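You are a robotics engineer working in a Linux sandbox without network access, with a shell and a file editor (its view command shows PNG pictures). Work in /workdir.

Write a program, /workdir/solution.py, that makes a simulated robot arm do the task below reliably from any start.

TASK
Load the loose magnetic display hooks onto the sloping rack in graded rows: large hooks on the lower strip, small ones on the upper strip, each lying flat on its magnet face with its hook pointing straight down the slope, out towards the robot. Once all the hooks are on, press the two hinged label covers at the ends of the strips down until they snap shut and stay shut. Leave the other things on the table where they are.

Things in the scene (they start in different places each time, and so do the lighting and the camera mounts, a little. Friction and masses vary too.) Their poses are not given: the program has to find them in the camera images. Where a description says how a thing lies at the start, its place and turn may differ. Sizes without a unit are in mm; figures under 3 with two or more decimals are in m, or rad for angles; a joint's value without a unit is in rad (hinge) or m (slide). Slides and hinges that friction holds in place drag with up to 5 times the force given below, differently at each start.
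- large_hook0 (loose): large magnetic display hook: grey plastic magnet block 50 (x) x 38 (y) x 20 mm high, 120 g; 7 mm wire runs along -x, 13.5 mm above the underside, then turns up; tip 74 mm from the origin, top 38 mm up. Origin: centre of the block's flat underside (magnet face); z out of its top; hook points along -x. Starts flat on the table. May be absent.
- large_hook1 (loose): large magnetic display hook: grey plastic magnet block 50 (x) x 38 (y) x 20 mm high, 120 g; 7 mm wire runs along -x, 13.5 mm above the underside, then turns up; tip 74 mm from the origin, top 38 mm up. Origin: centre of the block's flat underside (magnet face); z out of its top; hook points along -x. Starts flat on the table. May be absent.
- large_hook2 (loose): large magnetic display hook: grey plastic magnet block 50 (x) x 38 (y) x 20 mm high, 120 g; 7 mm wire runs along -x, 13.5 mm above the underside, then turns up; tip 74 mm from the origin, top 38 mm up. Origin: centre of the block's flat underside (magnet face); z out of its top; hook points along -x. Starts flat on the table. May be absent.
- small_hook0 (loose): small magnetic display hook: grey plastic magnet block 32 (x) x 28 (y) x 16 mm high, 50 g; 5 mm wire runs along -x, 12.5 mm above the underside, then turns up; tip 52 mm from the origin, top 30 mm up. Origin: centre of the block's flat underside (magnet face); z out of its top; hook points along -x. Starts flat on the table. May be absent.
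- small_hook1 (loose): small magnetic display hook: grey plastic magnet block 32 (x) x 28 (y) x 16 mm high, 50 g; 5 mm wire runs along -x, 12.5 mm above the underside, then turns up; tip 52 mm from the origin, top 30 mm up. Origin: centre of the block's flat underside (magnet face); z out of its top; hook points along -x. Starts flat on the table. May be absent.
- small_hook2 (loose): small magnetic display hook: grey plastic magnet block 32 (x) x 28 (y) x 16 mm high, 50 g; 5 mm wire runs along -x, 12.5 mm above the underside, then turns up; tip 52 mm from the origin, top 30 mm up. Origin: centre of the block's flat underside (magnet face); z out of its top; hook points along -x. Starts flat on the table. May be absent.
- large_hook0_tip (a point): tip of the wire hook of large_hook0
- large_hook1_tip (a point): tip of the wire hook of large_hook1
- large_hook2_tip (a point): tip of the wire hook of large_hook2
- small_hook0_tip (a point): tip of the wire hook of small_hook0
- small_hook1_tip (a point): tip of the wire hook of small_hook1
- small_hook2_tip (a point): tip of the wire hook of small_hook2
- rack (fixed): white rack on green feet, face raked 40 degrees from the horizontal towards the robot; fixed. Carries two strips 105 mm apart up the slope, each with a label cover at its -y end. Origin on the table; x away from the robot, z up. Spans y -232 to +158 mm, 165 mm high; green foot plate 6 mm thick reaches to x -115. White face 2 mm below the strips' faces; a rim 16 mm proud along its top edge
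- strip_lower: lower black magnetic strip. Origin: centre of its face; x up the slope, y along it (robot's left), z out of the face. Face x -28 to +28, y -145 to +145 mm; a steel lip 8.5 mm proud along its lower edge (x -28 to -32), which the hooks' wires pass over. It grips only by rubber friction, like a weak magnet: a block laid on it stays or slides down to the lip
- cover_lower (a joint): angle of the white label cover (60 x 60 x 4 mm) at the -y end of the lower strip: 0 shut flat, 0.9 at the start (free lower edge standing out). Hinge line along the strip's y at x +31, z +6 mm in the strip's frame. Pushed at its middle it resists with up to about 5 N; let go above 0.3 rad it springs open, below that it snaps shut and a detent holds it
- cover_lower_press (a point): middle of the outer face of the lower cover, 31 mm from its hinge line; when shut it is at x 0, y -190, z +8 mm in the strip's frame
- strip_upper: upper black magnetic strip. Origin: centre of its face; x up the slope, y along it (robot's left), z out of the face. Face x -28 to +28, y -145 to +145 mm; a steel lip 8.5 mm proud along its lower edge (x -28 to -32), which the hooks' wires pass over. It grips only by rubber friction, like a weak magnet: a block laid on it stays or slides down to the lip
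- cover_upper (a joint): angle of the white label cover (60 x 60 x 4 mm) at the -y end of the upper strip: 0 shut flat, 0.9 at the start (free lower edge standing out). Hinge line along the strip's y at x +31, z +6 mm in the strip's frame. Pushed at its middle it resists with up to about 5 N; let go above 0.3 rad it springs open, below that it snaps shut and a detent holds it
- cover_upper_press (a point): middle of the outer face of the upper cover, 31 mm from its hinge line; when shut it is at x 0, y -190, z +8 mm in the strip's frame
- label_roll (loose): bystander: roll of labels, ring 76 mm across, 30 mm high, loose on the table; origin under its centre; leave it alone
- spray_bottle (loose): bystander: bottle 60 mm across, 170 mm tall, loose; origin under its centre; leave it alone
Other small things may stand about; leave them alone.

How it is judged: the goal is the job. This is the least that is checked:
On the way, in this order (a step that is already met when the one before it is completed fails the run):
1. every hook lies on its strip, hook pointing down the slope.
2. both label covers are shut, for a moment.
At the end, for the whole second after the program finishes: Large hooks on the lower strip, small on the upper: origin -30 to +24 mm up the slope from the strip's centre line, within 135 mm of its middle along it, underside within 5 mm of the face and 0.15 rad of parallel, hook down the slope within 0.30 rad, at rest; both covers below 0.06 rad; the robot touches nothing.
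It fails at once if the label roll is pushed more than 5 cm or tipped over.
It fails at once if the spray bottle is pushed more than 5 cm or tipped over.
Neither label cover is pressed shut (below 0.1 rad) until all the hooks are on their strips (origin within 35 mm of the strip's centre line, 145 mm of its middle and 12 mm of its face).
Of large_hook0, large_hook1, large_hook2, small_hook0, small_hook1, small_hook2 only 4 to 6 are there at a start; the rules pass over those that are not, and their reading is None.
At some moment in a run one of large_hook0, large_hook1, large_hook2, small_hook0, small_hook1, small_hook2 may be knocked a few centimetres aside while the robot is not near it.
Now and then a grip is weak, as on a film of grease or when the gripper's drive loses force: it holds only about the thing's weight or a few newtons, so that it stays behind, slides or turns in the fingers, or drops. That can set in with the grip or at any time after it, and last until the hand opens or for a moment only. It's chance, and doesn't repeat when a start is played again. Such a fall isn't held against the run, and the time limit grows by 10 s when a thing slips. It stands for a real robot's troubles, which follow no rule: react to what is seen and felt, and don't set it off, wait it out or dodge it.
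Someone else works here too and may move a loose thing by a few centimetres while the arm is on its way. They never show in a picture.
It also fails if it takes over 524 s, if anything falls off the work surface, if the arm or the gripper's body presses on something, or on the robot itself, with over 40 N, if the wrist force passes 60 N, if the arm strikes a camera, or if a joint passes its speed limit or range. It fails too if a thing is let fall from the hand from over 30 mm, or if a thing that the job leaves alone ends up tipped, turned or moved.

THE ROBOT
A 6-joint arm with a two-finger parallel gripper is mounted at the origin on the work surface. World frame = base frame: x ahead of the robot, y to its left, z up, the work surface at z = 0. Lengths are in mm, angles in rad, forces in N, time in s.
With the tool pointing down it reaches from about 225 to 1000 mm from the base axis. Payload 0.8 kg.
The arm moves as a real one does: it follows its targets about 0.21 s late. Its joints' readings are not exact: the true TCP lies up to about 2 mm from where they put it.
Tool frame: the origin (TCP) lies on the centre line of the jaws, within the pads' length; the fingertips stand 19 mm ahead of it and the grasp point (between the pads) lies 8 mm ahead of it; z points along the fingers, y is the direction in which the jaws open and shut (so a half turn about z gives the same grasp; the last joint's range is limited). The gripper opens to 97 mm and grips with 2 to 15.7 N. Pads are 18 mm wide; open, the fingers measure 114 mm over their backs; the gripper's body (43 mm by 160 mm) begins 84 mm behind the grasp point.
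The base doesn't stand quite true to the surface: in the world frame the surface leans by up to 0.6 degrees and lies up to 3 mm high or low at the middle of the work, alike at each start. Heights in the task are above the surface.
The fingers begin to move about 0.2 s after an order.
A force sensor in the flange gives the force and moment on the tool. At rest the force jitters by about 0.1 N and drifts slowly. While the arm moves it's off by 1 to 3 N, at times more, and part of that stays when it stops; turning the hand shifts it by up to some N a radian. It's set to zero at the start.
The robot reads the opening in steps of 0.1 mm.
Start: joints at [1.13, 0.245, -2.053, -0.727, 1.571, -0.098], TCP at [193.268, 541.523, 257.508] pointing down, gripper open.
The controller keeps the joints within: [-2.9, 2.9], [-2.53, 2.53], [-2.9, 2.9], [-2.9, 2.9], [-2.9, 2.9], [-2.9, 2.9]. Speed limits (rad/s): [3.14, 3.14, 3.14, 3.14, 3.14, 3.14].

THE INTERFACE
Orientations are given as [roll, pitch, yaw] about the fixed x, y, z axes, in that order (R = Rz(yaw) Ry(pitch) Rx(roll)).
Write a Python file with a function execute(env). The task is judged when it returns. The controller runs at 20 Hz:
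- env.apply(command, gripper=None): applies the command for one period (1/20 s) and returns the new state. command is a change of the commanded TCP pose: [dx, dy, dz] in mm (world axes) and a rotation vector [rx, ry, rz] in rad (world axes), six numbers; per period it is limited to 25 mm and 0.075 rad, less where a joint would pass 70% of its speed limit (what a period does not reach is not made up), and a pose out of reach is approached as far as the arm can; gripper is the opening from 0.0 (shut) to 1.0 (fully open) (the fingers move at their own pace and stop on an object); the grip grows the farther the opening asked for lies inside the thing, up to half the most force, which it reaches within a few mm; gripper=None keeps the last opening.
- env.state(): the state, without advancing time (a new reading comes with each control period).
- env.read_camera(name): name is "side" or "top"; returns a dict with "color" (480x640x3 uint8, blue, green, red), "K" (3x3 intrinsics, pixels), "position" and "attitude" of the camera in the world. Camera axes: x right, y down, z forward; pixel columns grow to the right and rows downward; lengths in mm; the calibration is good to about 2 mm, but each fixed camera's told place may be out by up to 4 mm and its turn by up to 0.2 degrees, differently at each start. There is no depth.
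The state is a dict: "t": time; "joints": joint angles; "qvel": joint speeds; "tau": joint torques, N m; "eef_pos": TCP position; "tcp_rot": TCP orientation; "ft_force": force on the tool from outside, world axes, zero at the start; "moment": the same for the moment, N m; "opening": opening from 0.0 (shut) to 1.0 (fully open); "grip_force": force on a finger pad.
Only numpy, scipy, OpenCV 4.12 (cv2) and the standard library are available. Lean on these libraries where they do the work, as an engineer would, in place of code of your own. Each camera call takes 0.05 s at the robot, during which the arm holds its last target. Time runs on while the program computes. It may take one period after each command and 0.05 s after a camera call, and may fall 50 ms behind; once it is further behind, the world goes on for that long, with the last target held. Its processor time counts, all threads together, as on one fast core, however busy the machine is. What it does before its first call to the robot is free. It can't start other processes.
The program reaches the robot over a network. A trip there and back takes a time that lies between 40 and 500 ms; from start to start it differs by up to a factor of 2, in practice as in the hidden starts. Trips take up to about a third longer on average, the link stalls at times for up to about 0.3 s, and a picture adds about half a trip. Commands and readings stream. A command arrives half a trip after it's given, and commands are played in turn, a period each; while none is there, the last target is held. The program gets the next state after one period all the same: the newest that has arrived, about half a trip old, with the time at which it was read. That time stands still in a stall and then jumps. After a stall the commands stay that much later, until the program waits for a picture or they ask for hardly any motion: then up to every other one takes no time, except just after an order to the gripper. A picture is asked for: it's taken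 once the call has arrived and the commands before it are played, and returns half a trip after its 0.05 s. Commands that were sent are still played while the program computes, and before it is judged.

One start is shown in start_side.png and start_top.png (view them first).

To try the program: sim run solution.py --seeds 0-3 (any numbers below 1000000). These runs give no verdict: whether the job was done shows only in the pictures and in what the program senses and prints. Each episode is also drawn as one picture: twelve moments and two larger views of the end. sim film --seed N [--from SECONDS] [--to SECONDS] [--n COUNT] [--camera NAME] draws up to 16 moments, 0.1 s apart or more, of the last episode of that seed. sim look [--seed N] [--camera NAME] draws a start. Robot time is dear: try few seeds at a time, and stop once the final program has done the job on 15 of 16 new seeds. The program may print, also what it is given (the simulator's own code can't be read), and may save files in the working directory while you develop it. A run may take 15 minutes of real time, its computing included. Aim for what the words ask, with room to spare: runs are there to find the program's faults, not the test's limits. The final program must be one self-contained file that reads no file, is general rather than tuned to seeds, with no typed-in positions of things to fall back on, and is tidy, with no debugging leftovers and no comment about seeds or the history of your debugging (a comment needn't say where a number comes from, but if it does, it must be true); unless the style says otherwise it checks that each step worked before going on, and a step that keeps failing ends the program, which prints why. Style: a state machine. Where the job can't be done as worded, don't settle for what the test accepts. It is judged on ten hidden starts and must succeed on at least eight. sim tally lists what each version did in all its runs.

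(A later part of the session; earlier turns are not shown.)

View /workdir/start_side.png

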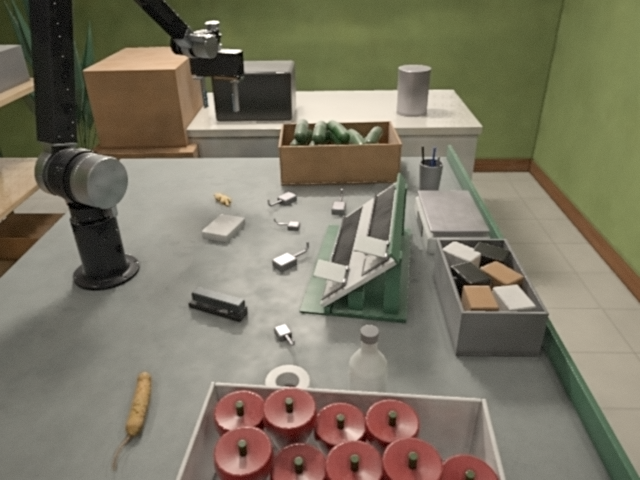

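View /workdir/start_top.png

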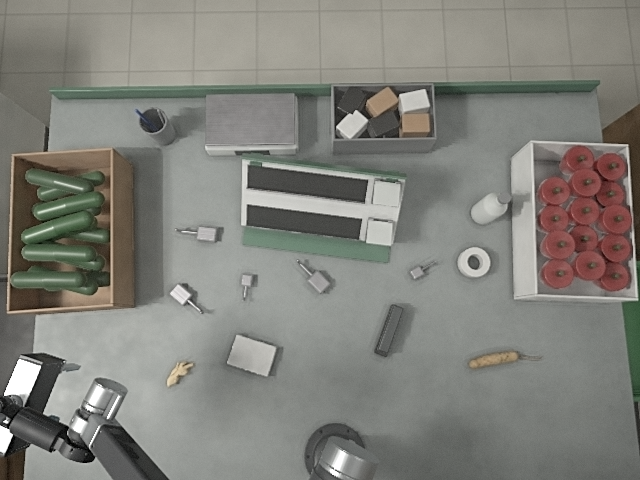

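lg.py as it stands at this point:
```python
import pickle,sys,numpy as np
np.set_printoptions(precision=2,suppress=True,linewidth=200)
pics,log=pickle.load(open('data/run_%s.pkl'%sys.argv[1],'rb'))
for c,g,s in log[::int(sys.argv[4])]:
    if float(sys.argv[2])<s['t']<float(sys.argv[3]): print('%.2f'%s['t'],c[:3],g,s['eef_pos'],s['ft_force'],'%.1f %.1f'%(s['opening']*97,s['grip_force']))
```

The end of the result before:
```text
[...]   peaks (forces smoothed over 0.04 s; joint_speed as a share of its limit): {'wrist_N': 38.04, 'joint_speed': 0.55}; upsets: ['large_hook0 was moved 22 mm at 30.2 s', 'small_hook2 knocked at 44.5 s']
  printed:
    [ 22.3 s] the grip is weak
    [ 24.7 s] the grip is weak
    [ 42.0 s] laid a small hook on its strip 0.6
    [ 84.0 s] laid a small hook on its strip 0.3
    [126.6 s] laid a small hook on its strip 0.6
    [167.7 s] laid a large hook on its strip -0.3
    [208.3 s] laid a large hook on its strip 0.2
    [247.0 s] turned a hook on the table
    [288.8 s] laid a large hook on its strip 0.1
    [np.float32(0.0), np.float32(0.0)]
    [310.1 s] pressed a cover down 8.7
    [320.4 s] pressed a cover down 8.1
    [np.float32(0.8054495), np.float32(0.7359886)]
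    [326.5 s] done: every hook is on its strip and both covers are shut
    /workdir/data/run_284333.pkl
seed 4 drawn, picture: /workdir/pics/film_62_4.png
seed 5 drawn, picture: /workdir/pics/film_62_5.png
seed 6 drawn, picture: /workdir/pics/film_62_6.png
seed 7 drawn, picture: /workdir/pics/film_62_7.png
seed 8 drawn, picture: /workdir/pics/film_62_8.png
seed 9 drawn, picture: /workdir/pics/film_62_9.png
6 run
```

```bash
cd /workdir; cat > ends.py <<'E'
import pickle,sys,cv2,numpy as np
T=[]
for f in sys.argv[1:]:
    pics,log=pickle.load(open('data/run_%s.pkl'%f,'rb')); t=[p[1]['color'] for p in pics if p[0]=='top']
    a,b=t[0][110:410,120:570],t[-1][110:410,120:570]
    d=np.clip(128+2*(b.astype(int)-a),0,255).astype(np.uint8); T.append(np.hstack([b,d]))
if len(T)%2: T.append(T[0]*0)
cv2.imwrite('pics/z.png',np.vstack([np.hstack(T[i:i+2]) for i in range(0,len(T),2)]))
E
python3 ends.py 276914 285269 313313 273705 307293 284333; python3 lg.py 313313 151 159 4; python3 lg.py 284333 20.5 27.5 4;  python3 lg.py 276914 40 88 12
```

View /workdir/pics/z.png

```text
151.20 [ 0.    0.   -0.17] None [459.88 179.63  22.38] [-4.56  0.27  0.12] 65.9 0.0
151.40 [ 0.    0.   -0.21] None [460.17 179.71  21.71] [-4.   -0.02 -0.58] 65.9 0.0
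151.58 [ 0.    0.   -0.08] None [460.13 179.7   21.27] [-3.96  0.73 -0.4 ] 65.9 0.0
151.82 [ 0.    0.   -0.35] None [460.02 179.67  20.37] [-4.06  0.15 -0.32] 65.9 0.0
151.97 [ 0.    0.   -0.13] None [459.92 179.64  19.81] [-4.06  0.17 -0.07] 65.9 0.0
152.22 [ 0.    0.   -0.16] None [459.84 179.62  19.1 ] [-4.04 -0.12 -0.74] 65.9 0.0
152.39 [ 0.    0.   -0.17] None [459.77 179.61  18.53] [-4.02  0.6  -0.63] 65.9 0.0
152.63 [0.   0.   8.54] None [459.78 179.61  18.  ] [-9.99 -1.93  7.73] 65.9 4.2
152.78 [0. 0. 0.] None [459.81 179.62  17.94] [-14.59  -3.01  12.98] 65.9 7.0
153.03 [0. 0. 0.] None [459.94 179.69  17.85] [-19.18  -4.43  19.89] 65.6 10.2
153.23 [0. 0. 0.] None [460.21 179.83  17.77] [-19.4   -3.48  22.27] 64.9 11.2
153.41 [0. 0. 0.] None [459.58 179.55  18.21] [-3.53  0.6   0.17] 65.9 0.1
153.57 [0. 0. 0.] None [459.47 179.53  20.19] [-4.36  0.23  0.22] 65.9 0.0
153.80 [ 0.    0.   -0.75] None [460.42 179.78  23.22] [-4.3   0.32 -0.41] 65.9 0.0
154.03 [0. 0. 0.] None [460.66 179.84  23.97] [-4.12  0.04  0.  ] 65.9 0.0
154.23 [0. 0. 0.] None [460.7  179.85  24.12] [-4.1   0.04 -0.07] 65.9 0.0
154.40 [0. 0. 0.] None [460.7  179.85  24.13] [-3.97  0.21  0.08] 65.9 0.0
154.60 [0. 0. 0.] None [461.26 180.    24.58] [-3.8   0.38 -0.12] 65.9 0.0
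154.76 [0. 0. 0.] None [461.27 180.    23.74] [-3.82  0.98  0.11] 65.9 0.0
154.93 [0. 0. 0.] None [460.63 179.83  21.94] [-3.83  0.27  0.43] 65.9 0.0
155.18 [0. 0. 0.] 0.26804123711340205 [460.35 179.76  21.17] [-4.25 -0.01  0.22] 65.9 0.0
155.43 [0. 0. 0.] None [460.31 179.75  21.04] [-3.99 -0.01  0.08] 65.9 0.0
155.54 [0. 0. 0.] None [460.31 179.75  21.03] [-4.08  0.01  0.37] 65.9 0.0
155.82 [0. 0. 0.] None [460.32 179.75  21.03] [-4.   -0.33  0.31] 65.9 0.0
156.02 [0. 0. 0.] None [460.31 179.75  21.03] [-3.81 -0.03  0.2 ] 64.3 0.0
156.23 [0. 0. 0.] None [460.22 179.69  21.01] [-3.19 -0.44  0.1 ] 38.2 7.8
156.32 [0. 0. 0.] None [460.04 179.65  21.  ] [-3.48  0.04  0.56] 38.2 7.8
156.59 [0. 0. 0.] None [460.01 179.64  20.98] [-3.81 -0.11 -0.03] 38.1 7.7
156.81 [0.  0.  0.7] None [460.01 179.64  20.98] [-3.74 -0.32  0.08] 38.1 7.7
157.02 [0.   0.   5.12] None [460.01 179.64  20.98] [-3.94  0.1  -0.04] 38.1 7.7
157.23 [0.   0.   5.12] None [460.   179.64  20.98] [-3.81 -0.34  0.1 ] 38.1 7.7
157.40 [0.  0.  0.7] None [460.01 179.64  20.98] [-3.73 -0.23  0.09] 38.1 7.7
157.58 [-0.09 -0.47  0.01] None [458.91 179.35  20.89] [-4.04 -0.47 -1.07] 38.1 7.7
157.79 [-0.18 -0.99  0.02] None [458.84 179.33  37.69] [-3.95 -0.29  0.55] 34.9 0.0
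158.03 [0. 0. 0.] None [460.31 179.72  60.94] [-5.17  0.36  0.07] 26.1 0.0
158.22 [0. 0. 0.] None [459.96 179.63  67.61] [-3.76  0.54  0.02] 25.9 0.0
158.40 [0. 0. 0.] None [459.93 178.78  68.62] [-3.8   0.49 -0.29] 25.9 0.0
158.57 [0. 0. 0.] None [458.92 176.19  68.49] [-2.38  0.65  0.31] 25.9 0.0
158.82 [0. 0. 0.] None [458.46 174.39  68.51] [-3.23  0.55  0.24] 40.9 0.0
158.95 [0. 0. 0.] None [458.73 174.28  68.8 ] [-3.23  0.57  0.31] 53.0 0.0
20.61 [0. 0. 0.] None [585.62 402.71  22.24] [ 0.09  0.93 -0.27] 55.9 0.0
20.86 [0. 0. 0.] None [585.5  402.65  21.73] [ 0.05  1.14 -0.  ] 55.9 0.0
21.08 [0. 0. 0.] None [585.49 402.64  21.66] [ 0.07  0.79 -0.02] 55.9 0.0
21.32 [0. 0. 0.] None [584.9  402.3   21.24] [-0.04  1.2  -0.68] 55.9 0.0
21.51 [0. 0. 0.] None [584.9  402.3   21.24] [ 0.06  1.07 -0.83] 55.9 0.0
21.72 [0. 0. 0.] None [584.91 402.31  21.24] [ 0.08  1.4  -0.6 ] 31.4 0.0
21.89 [0. 0. 0.] None [584.91 402.3   21.25] [ 0.12  1.5  -0.5 ] 28.1 7.8
22.11 [0. 0. 0.] None [584.91 402.3   21.24] [ 0.09  1.43 -0.85] 28.1 2.4
22.28 [0. 0. 0.] None [584.91 402.31  21.25] [ 0.15  1.22 -0.73] 28.1 2.4
22.48 [0. 0. 0.] None [584.91 402.31  21.25] [-0.19  1.17 -0.65] 28.1 2.4
22.73 [0. 0. 0.] None [584.91 402.3   21.25] [-0.03  1.29 -0.73] 28.1 2.4
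22.92 [0. 0. 0.] None [584.91 402.31  21.25] [-0.18  1.48 -0.45] 28.1 2.4
23.07 [0. 0. 0.] None [584.9  402.3   21.25] [-0.24  1.01 -0.81] 31.4 0.0
23.31 [0. 0. 0.] None [584.9  402.3   21.23] [-0.28  1.22 -0.72] 35.9 0.0
23.49 [0. 0. 0.] None [584.9  402.3   21.23] [-0.1   1.36 -0.56] 35.9 0.0
23.68 [0. 0. 0.] None [584.9  402.3   21.23] [-0.09  1.38 -0.86] 35.9 0.0
23.91 [0. 0. 0.] None [584.9  402.3   21.24] [-0.24  1.17 -0.73] 35.9 0.0
24.10 [0. 0. 0.] None [584.9  402.31  21.25] [-0.2   1.27 -0.87] 29.0 0.0
24.31 [0. 0. 0.] None [584.9  402.31  21.25] [-0.17  1.22 -0.33] 28.1 7.8
24.50 [0. 0. 0.] None [584.91 402.3   21.25] [ 0.11  1.32 -0.7 ] 28.1 3.6
24.70 [0. 0. 0.] None [584.91 402.3   21.25] [-0.14  1.17 -0.41] 28.1 3.6
24.93 [0. 0. 0.] None [584.91 402.3   21.25] [-0.08  1.16 -0.69] 28.1 3.6
25.12 [0. 0. 0.] None [584.91 402.31  21.25] [-0.12  1.11 -0.76] 28.1 7.9
25.30 [0. 0. 0.] None [584.91 402.3   21.25] [-0.1   1.32 -0.51] 28.1 7.8
25.50 [0. 0. 0.] None [584.9  402.3   21.24] [-0.07  1.17 -0.61] 32.7 0.0
25.72 [0. 0. 0.] None [584.9  402.3   21.24] [-0.    1.09 -0.73] 35.9 0.0
25.91 [0. 0. 0.] None [584.9  402.3   21.25] [ 0.08  1.26 -0.59] 35.9 0.0
26.07 [0. 0. 0.] None [584.9  402.3   21.24] [-0.23  0.96 -0.72] 35.9 0.0
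26.21 [0. 0. 0.] None [584.9  402.3   21.24] [-0.14  0.99 -0.65] 35.9 0.0
26.52 [0. 0. 0.] None [584.91 402.3   21.25] [-0.03  1.44 -0.46] 28.1 7.8
26.72 [0. 0. 0.] None [584.9  402.3   21.24] [-0.32  1.24 -0.67] 28.1 7.8
26.81 [0. 0. 0.] None [584.91 402.31  21.25] [-0.19  0.83 -0.65] 28.1 7.8
27.12 [0. 0. 0.] None [584.9  402.31  21.25] [-0.15  1.28 -0.66] 28.1 7.8
27.31 [0.   0.   4.33] None [584.91 402.3   21.25] [-0.59  1.24 -0.41] 28.1 7.8
40.19 [0. 0. 0.] None [660.4  161.1  141.42] [ 0.01  5.28 -3.38] 28.1 7.8
40.89 [-2.57  0.38  3.09] None [660.66 160.75 141.65] [-0.06  5.01 -2.66] 44.0 0.0
41.47 [0.   0.   4.93] None [660.66 160.76 141.65] [ 0.2   4.88 -2.53] 44.0 0.0
42.01 [-3.12  7.25  0.52] None [636.78 163.76 171.03] [-0.29  5.47 -1.83] 44.0 0.0
42.68 [-14.16  16.49   1.47] None [631.72 166.67 214.04] [ 0.75  4.53 -1.85] 44.0 0.0
43.29 [-16.74   7.77   1.32] None [568.99 280.46 220.02] [-0.6   2.4  -2.57] 44.0 0.0
43.89 [-2.32  0.48  0.17] None [389.42 458.07 238.16] [ 0.43  0.66 -3.2 ] 44.0 0.0
44.47 [0. 0. 0.] None [222.58 531.28 252.04] [-0.35  1.04 -0.07] 44.0 0.0
45.08 [0. 0. 0.] None [193.65 541.27 257.26] [ 0.52  0.26 -0.68] 44.0 0.0
49.79 [ 3.57 -2.32 -0.25] None [193.26 541.52 257.51] [ 0.31 -0.08 -0.42] 44.0 0.0
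50.33 [ 6.51 -5.7  -0.52] None [194.62 541.02 258.05] [-0.46  0.74 -0.67] 55.8 0.0
50.99 [ 6.48 -9.   -0.69] None [248.32 505.17 254.72] [ 0.63  2.07 -0.65] 55.9 0.0
51.56 [  3.9  -10.57  -0.74] None [322.19 436.29 248.65] [ 0.89  4.06 -0.18] 55.9 0.0
52.20 [ 0.83 -9.41 -0.66] None [401.1  318.34 239.71] [ 2.54  6.09 -0.84] 55.9 0.0
52.76 [-0.78 -6.19 -0.46] None [440.36 201.59 231.52] [ 4.08  6.02 -0.81] 55.9 0.0
53.39 [-0.55 -2.21 -0.17] None [448.59  87.11 223.46] [ 6.89  4.77 -0.32] 55.9 0.0
53.98 [ 0.    0.   -8.28] None [439.67  20.01 218.49] [7.84 3.43 0.27] 55.9 0.0
54.59 [ 0.    0.   -0.88] None [434.31  -1.12 215.23] [7.61 2.6  0.4 ] 55.9 0.0
55.16 [0. 0. 0.] None [434.67  -1.56 128.66] [ 8.26  2.95 -0.26] 55.9 0.0
55.67 [0. 0. 0.] None [433.73  -1.54 101.02] [7.54 2.67 0.17] 55.9 0.0
57.26 [ 0.    0.   -5.32] None [433.36  -1.49  99.78] [7.85 2.63 0.2 ] 55.9 0.0
57.86 [0. 0. 0.] None [433.78  -1.55  72.35] [ 8.56  2.44 -0.06] 55.9 0.0
58.45 [0. 0. 0.] None [433.34  -1.49  41.34] [7.12 2.11 0.15] 55.9 0.0
59.07 [ 0.   0.  -0.5] None [433.19  -1.46  40.75] [7.43 2.82 0.97] 55.9 0.0
59.67 [ 0.    0.   -0.27] None [433.16  -1.46  39.92] [7.79 2.94 0.5 ] 55.9 0.0
60.27 [ 0.    0.   -0.02] None [433.01  -1.44  37.95] [7.54 2.8  0.17] 55.9 0.0
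60.79 [ 0.    0.   -0.02] None [432.74  -1.71  35.4 ] [7.39 2.77 0.42] 55.9 0.0
61.44 [ 0.    0.   -0.28] None [432.57  -1.69  33.36] [6.81 2.74 0.18] 55.9 0.0
62.05 [ 0.    0.   -0.09] None [433.39  -1.8   32.38] [ 7.53  2.61 -0.32] 55.9 0.0
62.60 [0. 0. 0.] None [433.1   -1.76  30.  ] [7.42 2.51 0.31] 55.9 0.0
63.27 [ 0.    0.   -0.19] None [433.44  -1.81  27.62] [6.96 2.8  0.29] 55.9 0.0
63.87 [ 0.    0.   -0.31] None [433.24  -1.78  25.88] [7.49 2.24 0.58] 55.9 0.0
64.42 [ 0.    0.   -0.06] None [433.09  -1.34  24.35] [ 7.81  2.55 -0.  ] 55.9 0.0
65.07 [ 0.    0.   -0.07] None [433.41  -1.38  22.09] [ 7.68  2.43 -0.41] 55.9 0.0
65.64 [ 0.    0.   -0.21] None [433.05  -1.33  19.93] [ 7.55  2.84 -0.35] 55.9 0.0
66.25 [ 0.    0.   -0.17] None [433.55  -1.4   18.67] [7.81 2.87 0.25] 55.9 0.0
66.87 [0. 0. 0.] None [433.67  -1.42  18.1 ] [-9.35  6.37 24.74] 55.8 12.4
67.40 [0. 0. 0.] None [432.73  -1.28  19.76] [ 7.83  2.77 -0.44] 55.9 0.0
68.06 [0. 0. 0.] None [434.25  -1.49  24.36] [ 7.51  2.52 -0.56] 55.9 0.0
68.62 [0. 0. 0.] None [435.09  -1.6   24.72] [7.71 2.79 0.34] 55.9 0.0
69.28 [0. 0. 0.] None [433.26  -1.36  21.25] [7.54 2.55 0.26] 55.9 0.0
69.77 [0. 0. 0.] None [433.06  -1.33  21.16] [7.69 2.49 0.2 ] 55.9 0.0
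70.33 [0. 0. 0.] None [433.09  -1.34  21.18] [ 7.47  2.49 -0.25] 28.1 7.8
70.98 [0.   0.   5.12] None [433.08  -1.33  21.18] [7.64 2.65 0.15] 28.1 7.8
71.59 [0.27 1.32 0.02] None [431.75  -1.16  26.5 ] [ 7.44  3.07 -0.3 ] 28.1 7.8
72.28 [0.57 2.86 0.04] None [432.71  -1.29  68.28] [ 7.08  2.92 -0.53] 28.1 7.8
72.86 [0.62 3.1  0.04] None [432.59  15.9   67.84] [ 6.45  4.63 -0.4 ] 28.1 7.8
73.47 [0.39 1.95 0.03] None [440.25  50.51  69.33] [ 4.72  5.74 -0.53] 28.1 7.8
74.06 [ 0.87 -0.13  0.15] None [448.13  85.01  71.62] [ 2.17  5.69 -0.81] 28.1 7.8
74.61 [ 6.95 -1.02  1.17] None [452.65 104.47  73.31] [ 1.4   4.86 -0.88] 28.1 7.8
75.26 [ 7.68 -1.13  5.57] None [505.43 103.28  80.  ] [ 0.35  4.63 -1.54] 28.1 7.8
75.82 [0. 0. 0.] None [556.7   95.22  87.54] [-0.21  5.14 -3.48] 28.1 7.8
76.33 [0. 0. 0.] None [615.81  89.59 127.26] [ 1.07  5.54 -3.15] 28.1 7.8
77.03 [0. 0. 0.] None [642.01  82.69 148.83] [-0.62  5.91 -3.59] 28.1 7.8
77.61 [ 0.32 -0.05 -0.38] None [642.27  82.58 149.29] [-0.86  5.35 -3.46] 28.1 7.8
78.28 [ 0.02 -0.   -0.03] None [643.42  82.73 150.09] [ 0.26  5.75 -3.  ] 28.1 7.8
78.83 [ 0.19 -0.03 -0.22] None [643.96  82.17 147.71] [ 0.33  4.91 -3.17] 28.1 7.8
79.45 [ 0.11 -0.02 -0.13] None [644.72  82.31 146.77] [ 0.36  4.83 -3.1 ] 28.1 7.8
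80.03 [ 0.03 -0.   -0.04] None [645.71  82.47 145.16] [ 0.28  4.79 -2.72] 28.1 7.8
80.66 [ 0.05 -0.01 -0.06] None [647.17  81.79 143.41] [-0.58  4.57 -2.55] 28.1 7.8
81.27 [ 0.13 -0.02 -0.16] None [648.26  81.95 142.09] [-0.16  4.85 -2.62] 28.1 7.8
81.83 [ 0.06 -0.01 -0.07] None [649.19  81.43 141.03] [ 0.37  5.01 -2.94] 28.1 7.8
82.41 [0. 0. 0.] None [649.95  81.55 139.94] [-6.05  5.37  2.49] 28.1 7.8
83.03 [0. 0. 0.] None [650.31  81.57 139.57] [-12.25   5.21   6.61] 28.1 7.9
83.66 [ 0.27 -0.04 -0.33] None [646.77  81.31 144.37] [ 0.59  5.34 -2.89] 28.1 7.8
84.25 [0. 0. 0.] None [646.31  81.08 144.66] [ 0.09  5.64 -3.41] 28.1 7.8
84.83 [0. 0. 0.] None [647.57  81.17 142.55] [ 0.66  5.65 -2.75] 28.1 7.8
85.47 [0. 0. 0.] None [648.92  81.89 141.17] [ 0.2   5.06 -3.35] 28.1 7.8
86.05 [0. 0. 0.] None [649.06  82.05 141.33] [ 0.65  5.45 -2.65] 37.2 0.0
86.67 [-3.32  0.49  4.  ] None [649.08  82.05 141.34] [ 0.38  5.67 -2.75] 44.0 0.0
87.27 [0.   0.   5.62] None [648.84  82.02 142.03] [ 0.41  5.6  -2.42] 44.0 0.0
87.87 [-2.36  9.04  0.57] None [621.98  85.6  180.23] [ 1.7   4.68 -3.04] 44.0 0.0
```

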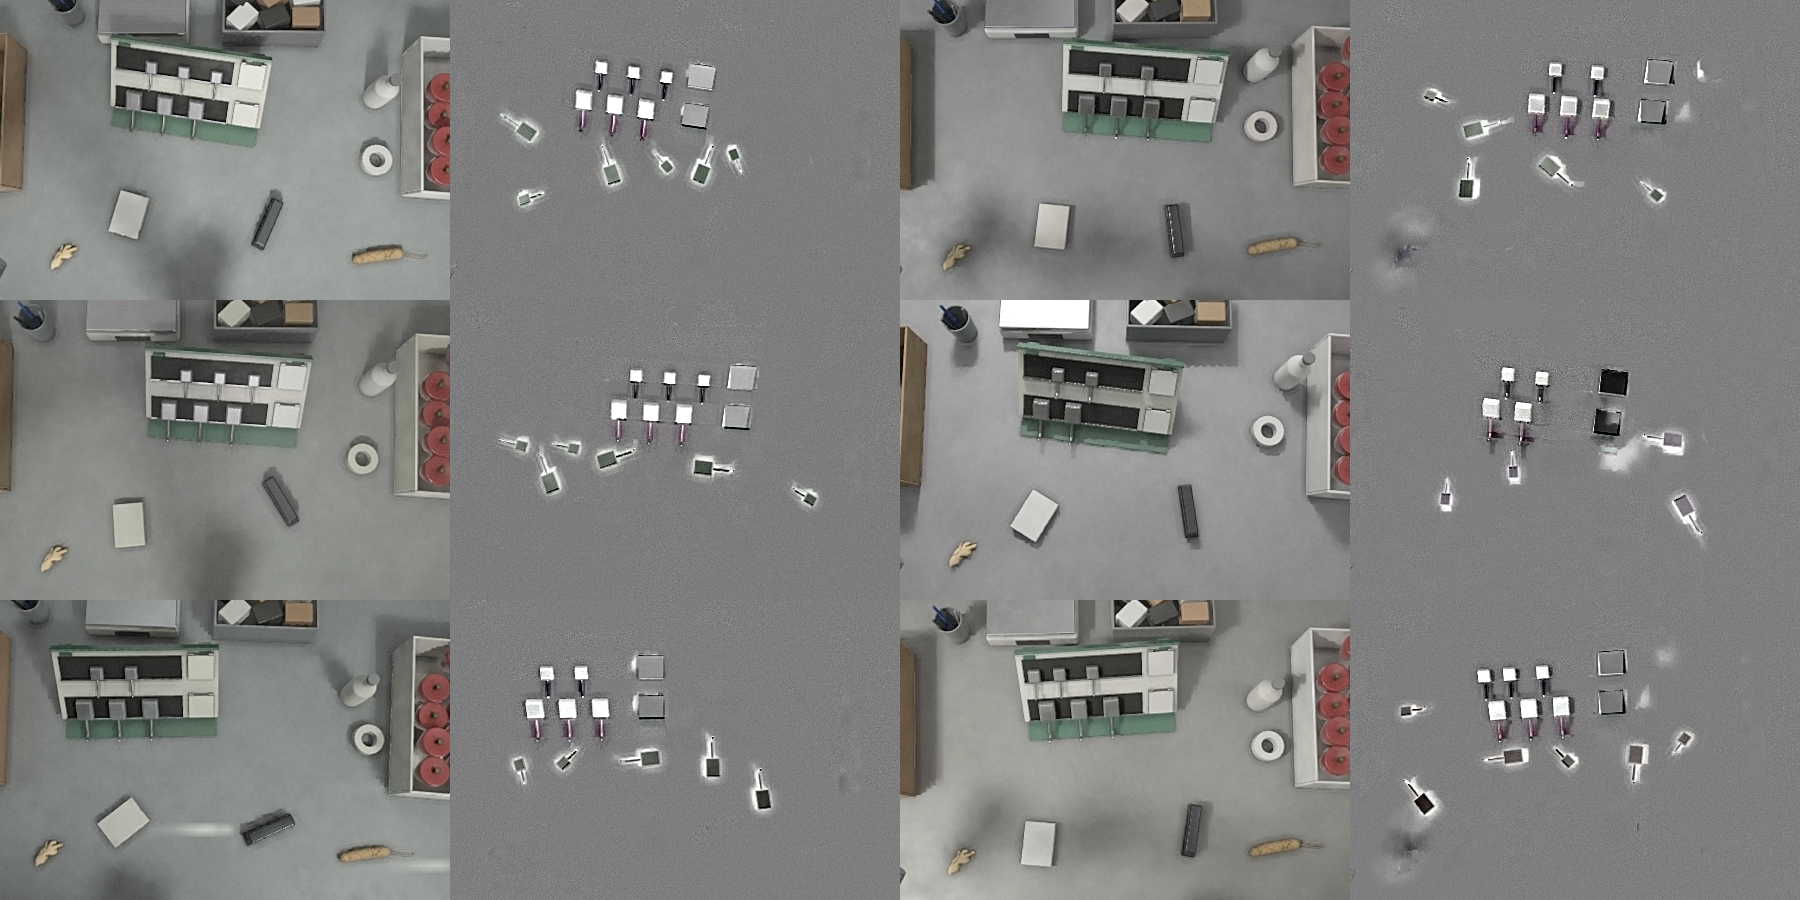

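```bash
cd /workdir; python3 lg.py 307293 178.3 180 4; python3 lg.py 284333 29.8 30.6 4; cat > tumble.py <<'E'

def execute(env):
    J=Job(env); J.start(); J.survey(); a=J.arm; rng=np.random.default_rng(int(J.rack.origin[0]*100))
    for h in J.clutter.hooks:
        if abs(h.pose[1])>330 or h.pose[0]>520: continue
        p=np.r_[h.pose[:2],TIP+4]; w=wrap(wrist_angle(p,h.pose[2])); w=wrap(w+np.pi) if abs(w)>1.6 else w
        a.step(opening=h.kind.width+20); a.move(p+(0,0,130),first_joint(p)-w,np.zeros(3),speed=450,swing=True)
        if stayed_put(J.side,View(env.read_camera('side')),h)<.75: continue
        a.move(p,speed=200); a.settle(); a.grip(h.kind.width); a.move(p+(0,0,75),speed=250)
        rad=np.r_[p[:2]/np.hypot(*p[:2]),0]*np.sign(p[1])
        a.move(p+(-30,0,85),first_joint(p)-rng.uniform(-1.6,1.6),rad*1.0,speed=250); a.wait(lambda:True,1); a.open(90); a.move(a.position+(0,0,80),lean=np.zeros(3),speed=300)
    J.withdraw(); env.read_camera('top'); env.read_camera('side')
E
cat solution.py tumble.py wrap.py > t.py; sim run t.py --seeds 10,12,13,14,15 | grep -v drawn | cut -c1-150
```

```text
178.54 [ 0.    0.   -9.77] None [ 357.66 -259.94  216.41] [ 9.27  5.14 -0.86] 72.0 0.0
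178.68 [ 0.    0.   -9.16] None [ 353.22 -264.21  216.05] [10.28  3.75 -0.55] 72.0 0.0
178.89 [ 0.    0.   -4.27] None [ 350.24 -267.37  215.9 ] [10.39  4.14  0.01] 72.0 0.0
179.12 [0. 0. 0.] None [ 350.4  -268.43  201.11] [10.32  3.32 -0.01] 72.0 0.0
179.32 [0. 0. 0.] None [ 350.65 -268.81  167.74] [ 9.06  5.13 -0.04] 72.0 0.0
179.53 [0. 0. 0.] None [ 350.36 -268.6   129.91] [9.76 4.19 0.39] 72.0 0.0
179.66 [0. 0. 0.] None [ 349.88 -268.16  112.73] [ 9.82  3.29 -0.46] 72.0 0.0
179.93 [0. 0. 0.] None [ 349.74 -268.03  101.89] [9.77 4.08 0.01] 72.0 0.0
29.82 [  0.42 -10.95   0.  ] None [436.01 374.05  70.66] [-0.31 -0.45 -0.2 ] 28.1 7.8
30.11 [ 0.38 -9.74  0.  ] None [438.13 329.78  70.68] [ 0.13  0.63 -1.11] 28.1 7.8
30.31 [ 0.29 -7.58  0.  ] None [440.16 289.23  70.7 ] [ 1.94 -0.66 -0.87] 28.1 7.8
30.52 [ 0.18 -4.68  0.  ] None [442.36 241.94  70.73] [-1.59 -1.79 -0.43] 28.1 7.8
seed 10: ran (52.51 s, 2.68 s of it while the program computed)
  peaks (forces smoothed over 0.04 s; joint_speed as a share of its limit): {'wrist_N': 2.12, 'joint_speed': 0.45}; upsets: ['small_hook0 knocked at 1
  printed:
    [  1.1 s] l[475.94, 350.16, 4.65]2.38 s[418.28, -150.35, 3.93]2.38 l[438.31, -310.48, 4.47]2.35 s[440.63, 236.5, 5.36]2.30 s[418.12, -42.97, 4.4]2
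    /workdir/data/run_311847.pkl
seed 12: ran (38.25 s, 2.73 s of it while the program computed)
  peaks (forces smoothed over 0.04 s; joint_speed as a share of its limit): {'wrist_N': 1.89, 'joint_speed': 0.48}; upsets: ['large_hook1 knocked at 1
  printed:
    [  0.9 s] l[427.4, -228.38, 5.75]2.35 l[434.66, 64.61, 7.93]2.26 s[335.08, -372.48, 3.41]2.18 l[441.68, 162.17, 2.48]1.99
    /workdir/data/run_295946.pkl
seed 13: ran (57.82 s, 2.63 s of it while the program computed)
  peaks (forces smoothed over 0.04 s; joint_speed as a share of its limit): {'wrist_N': 1.82, 'joint_speed': 0.58}; upsets: ['large_hook0 was moved 32
  printed:
    [  0.9 s] l[416.47, 112.34, 4.07]2.49 s[440.57, -221.43, 0.46]2.47 l[440.06, -116.66, 4.1]2.23 s[433.18, 20.63, 3.44]2.14 l[480.86, 413.38, 3.44]2
    /workdir/data/run_309540.pkl
seed 14: ran (50.4 s, 2.79 s of it while the program computed)
  peaks (forces smoothed over 0.04 s; joint_speed as a share of its limit): {'wrist_N': 2.17, 'joint_speed': 0.37}
  printed:
    [  1.1 s] l[440.95, -11.13, 1.98]2.41 s[392.43, 400.14, 5.97]2.41 s[529.85, -309.23, 9.25]2.39 s[464.18, 205.82, 4.16]2.35 l[540.0, 427.26, 1.83]2
    /workdir/data/run_306729.pkl
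seed 15: ran (46.5 s, 2.61 s of it while the program computed)
  peaks (forces smoothed over 0.04 s; joint_speed as a share of its limit): {'wrist_N': 1.9, 'joint_speed': 0.46}; upsets: ['large_hook2 knocked at 37
  printed:
    [  1.0 s] l[428.63, 250.57, 2.94]2.49 s[432.27, -263.53, 0.92]2.47 l[529.36, 325.31, 8.44]2.46 l[420.89, 66.62, 3.23]2.21
    /workdir/data/run_281554.pkl
5 run
```

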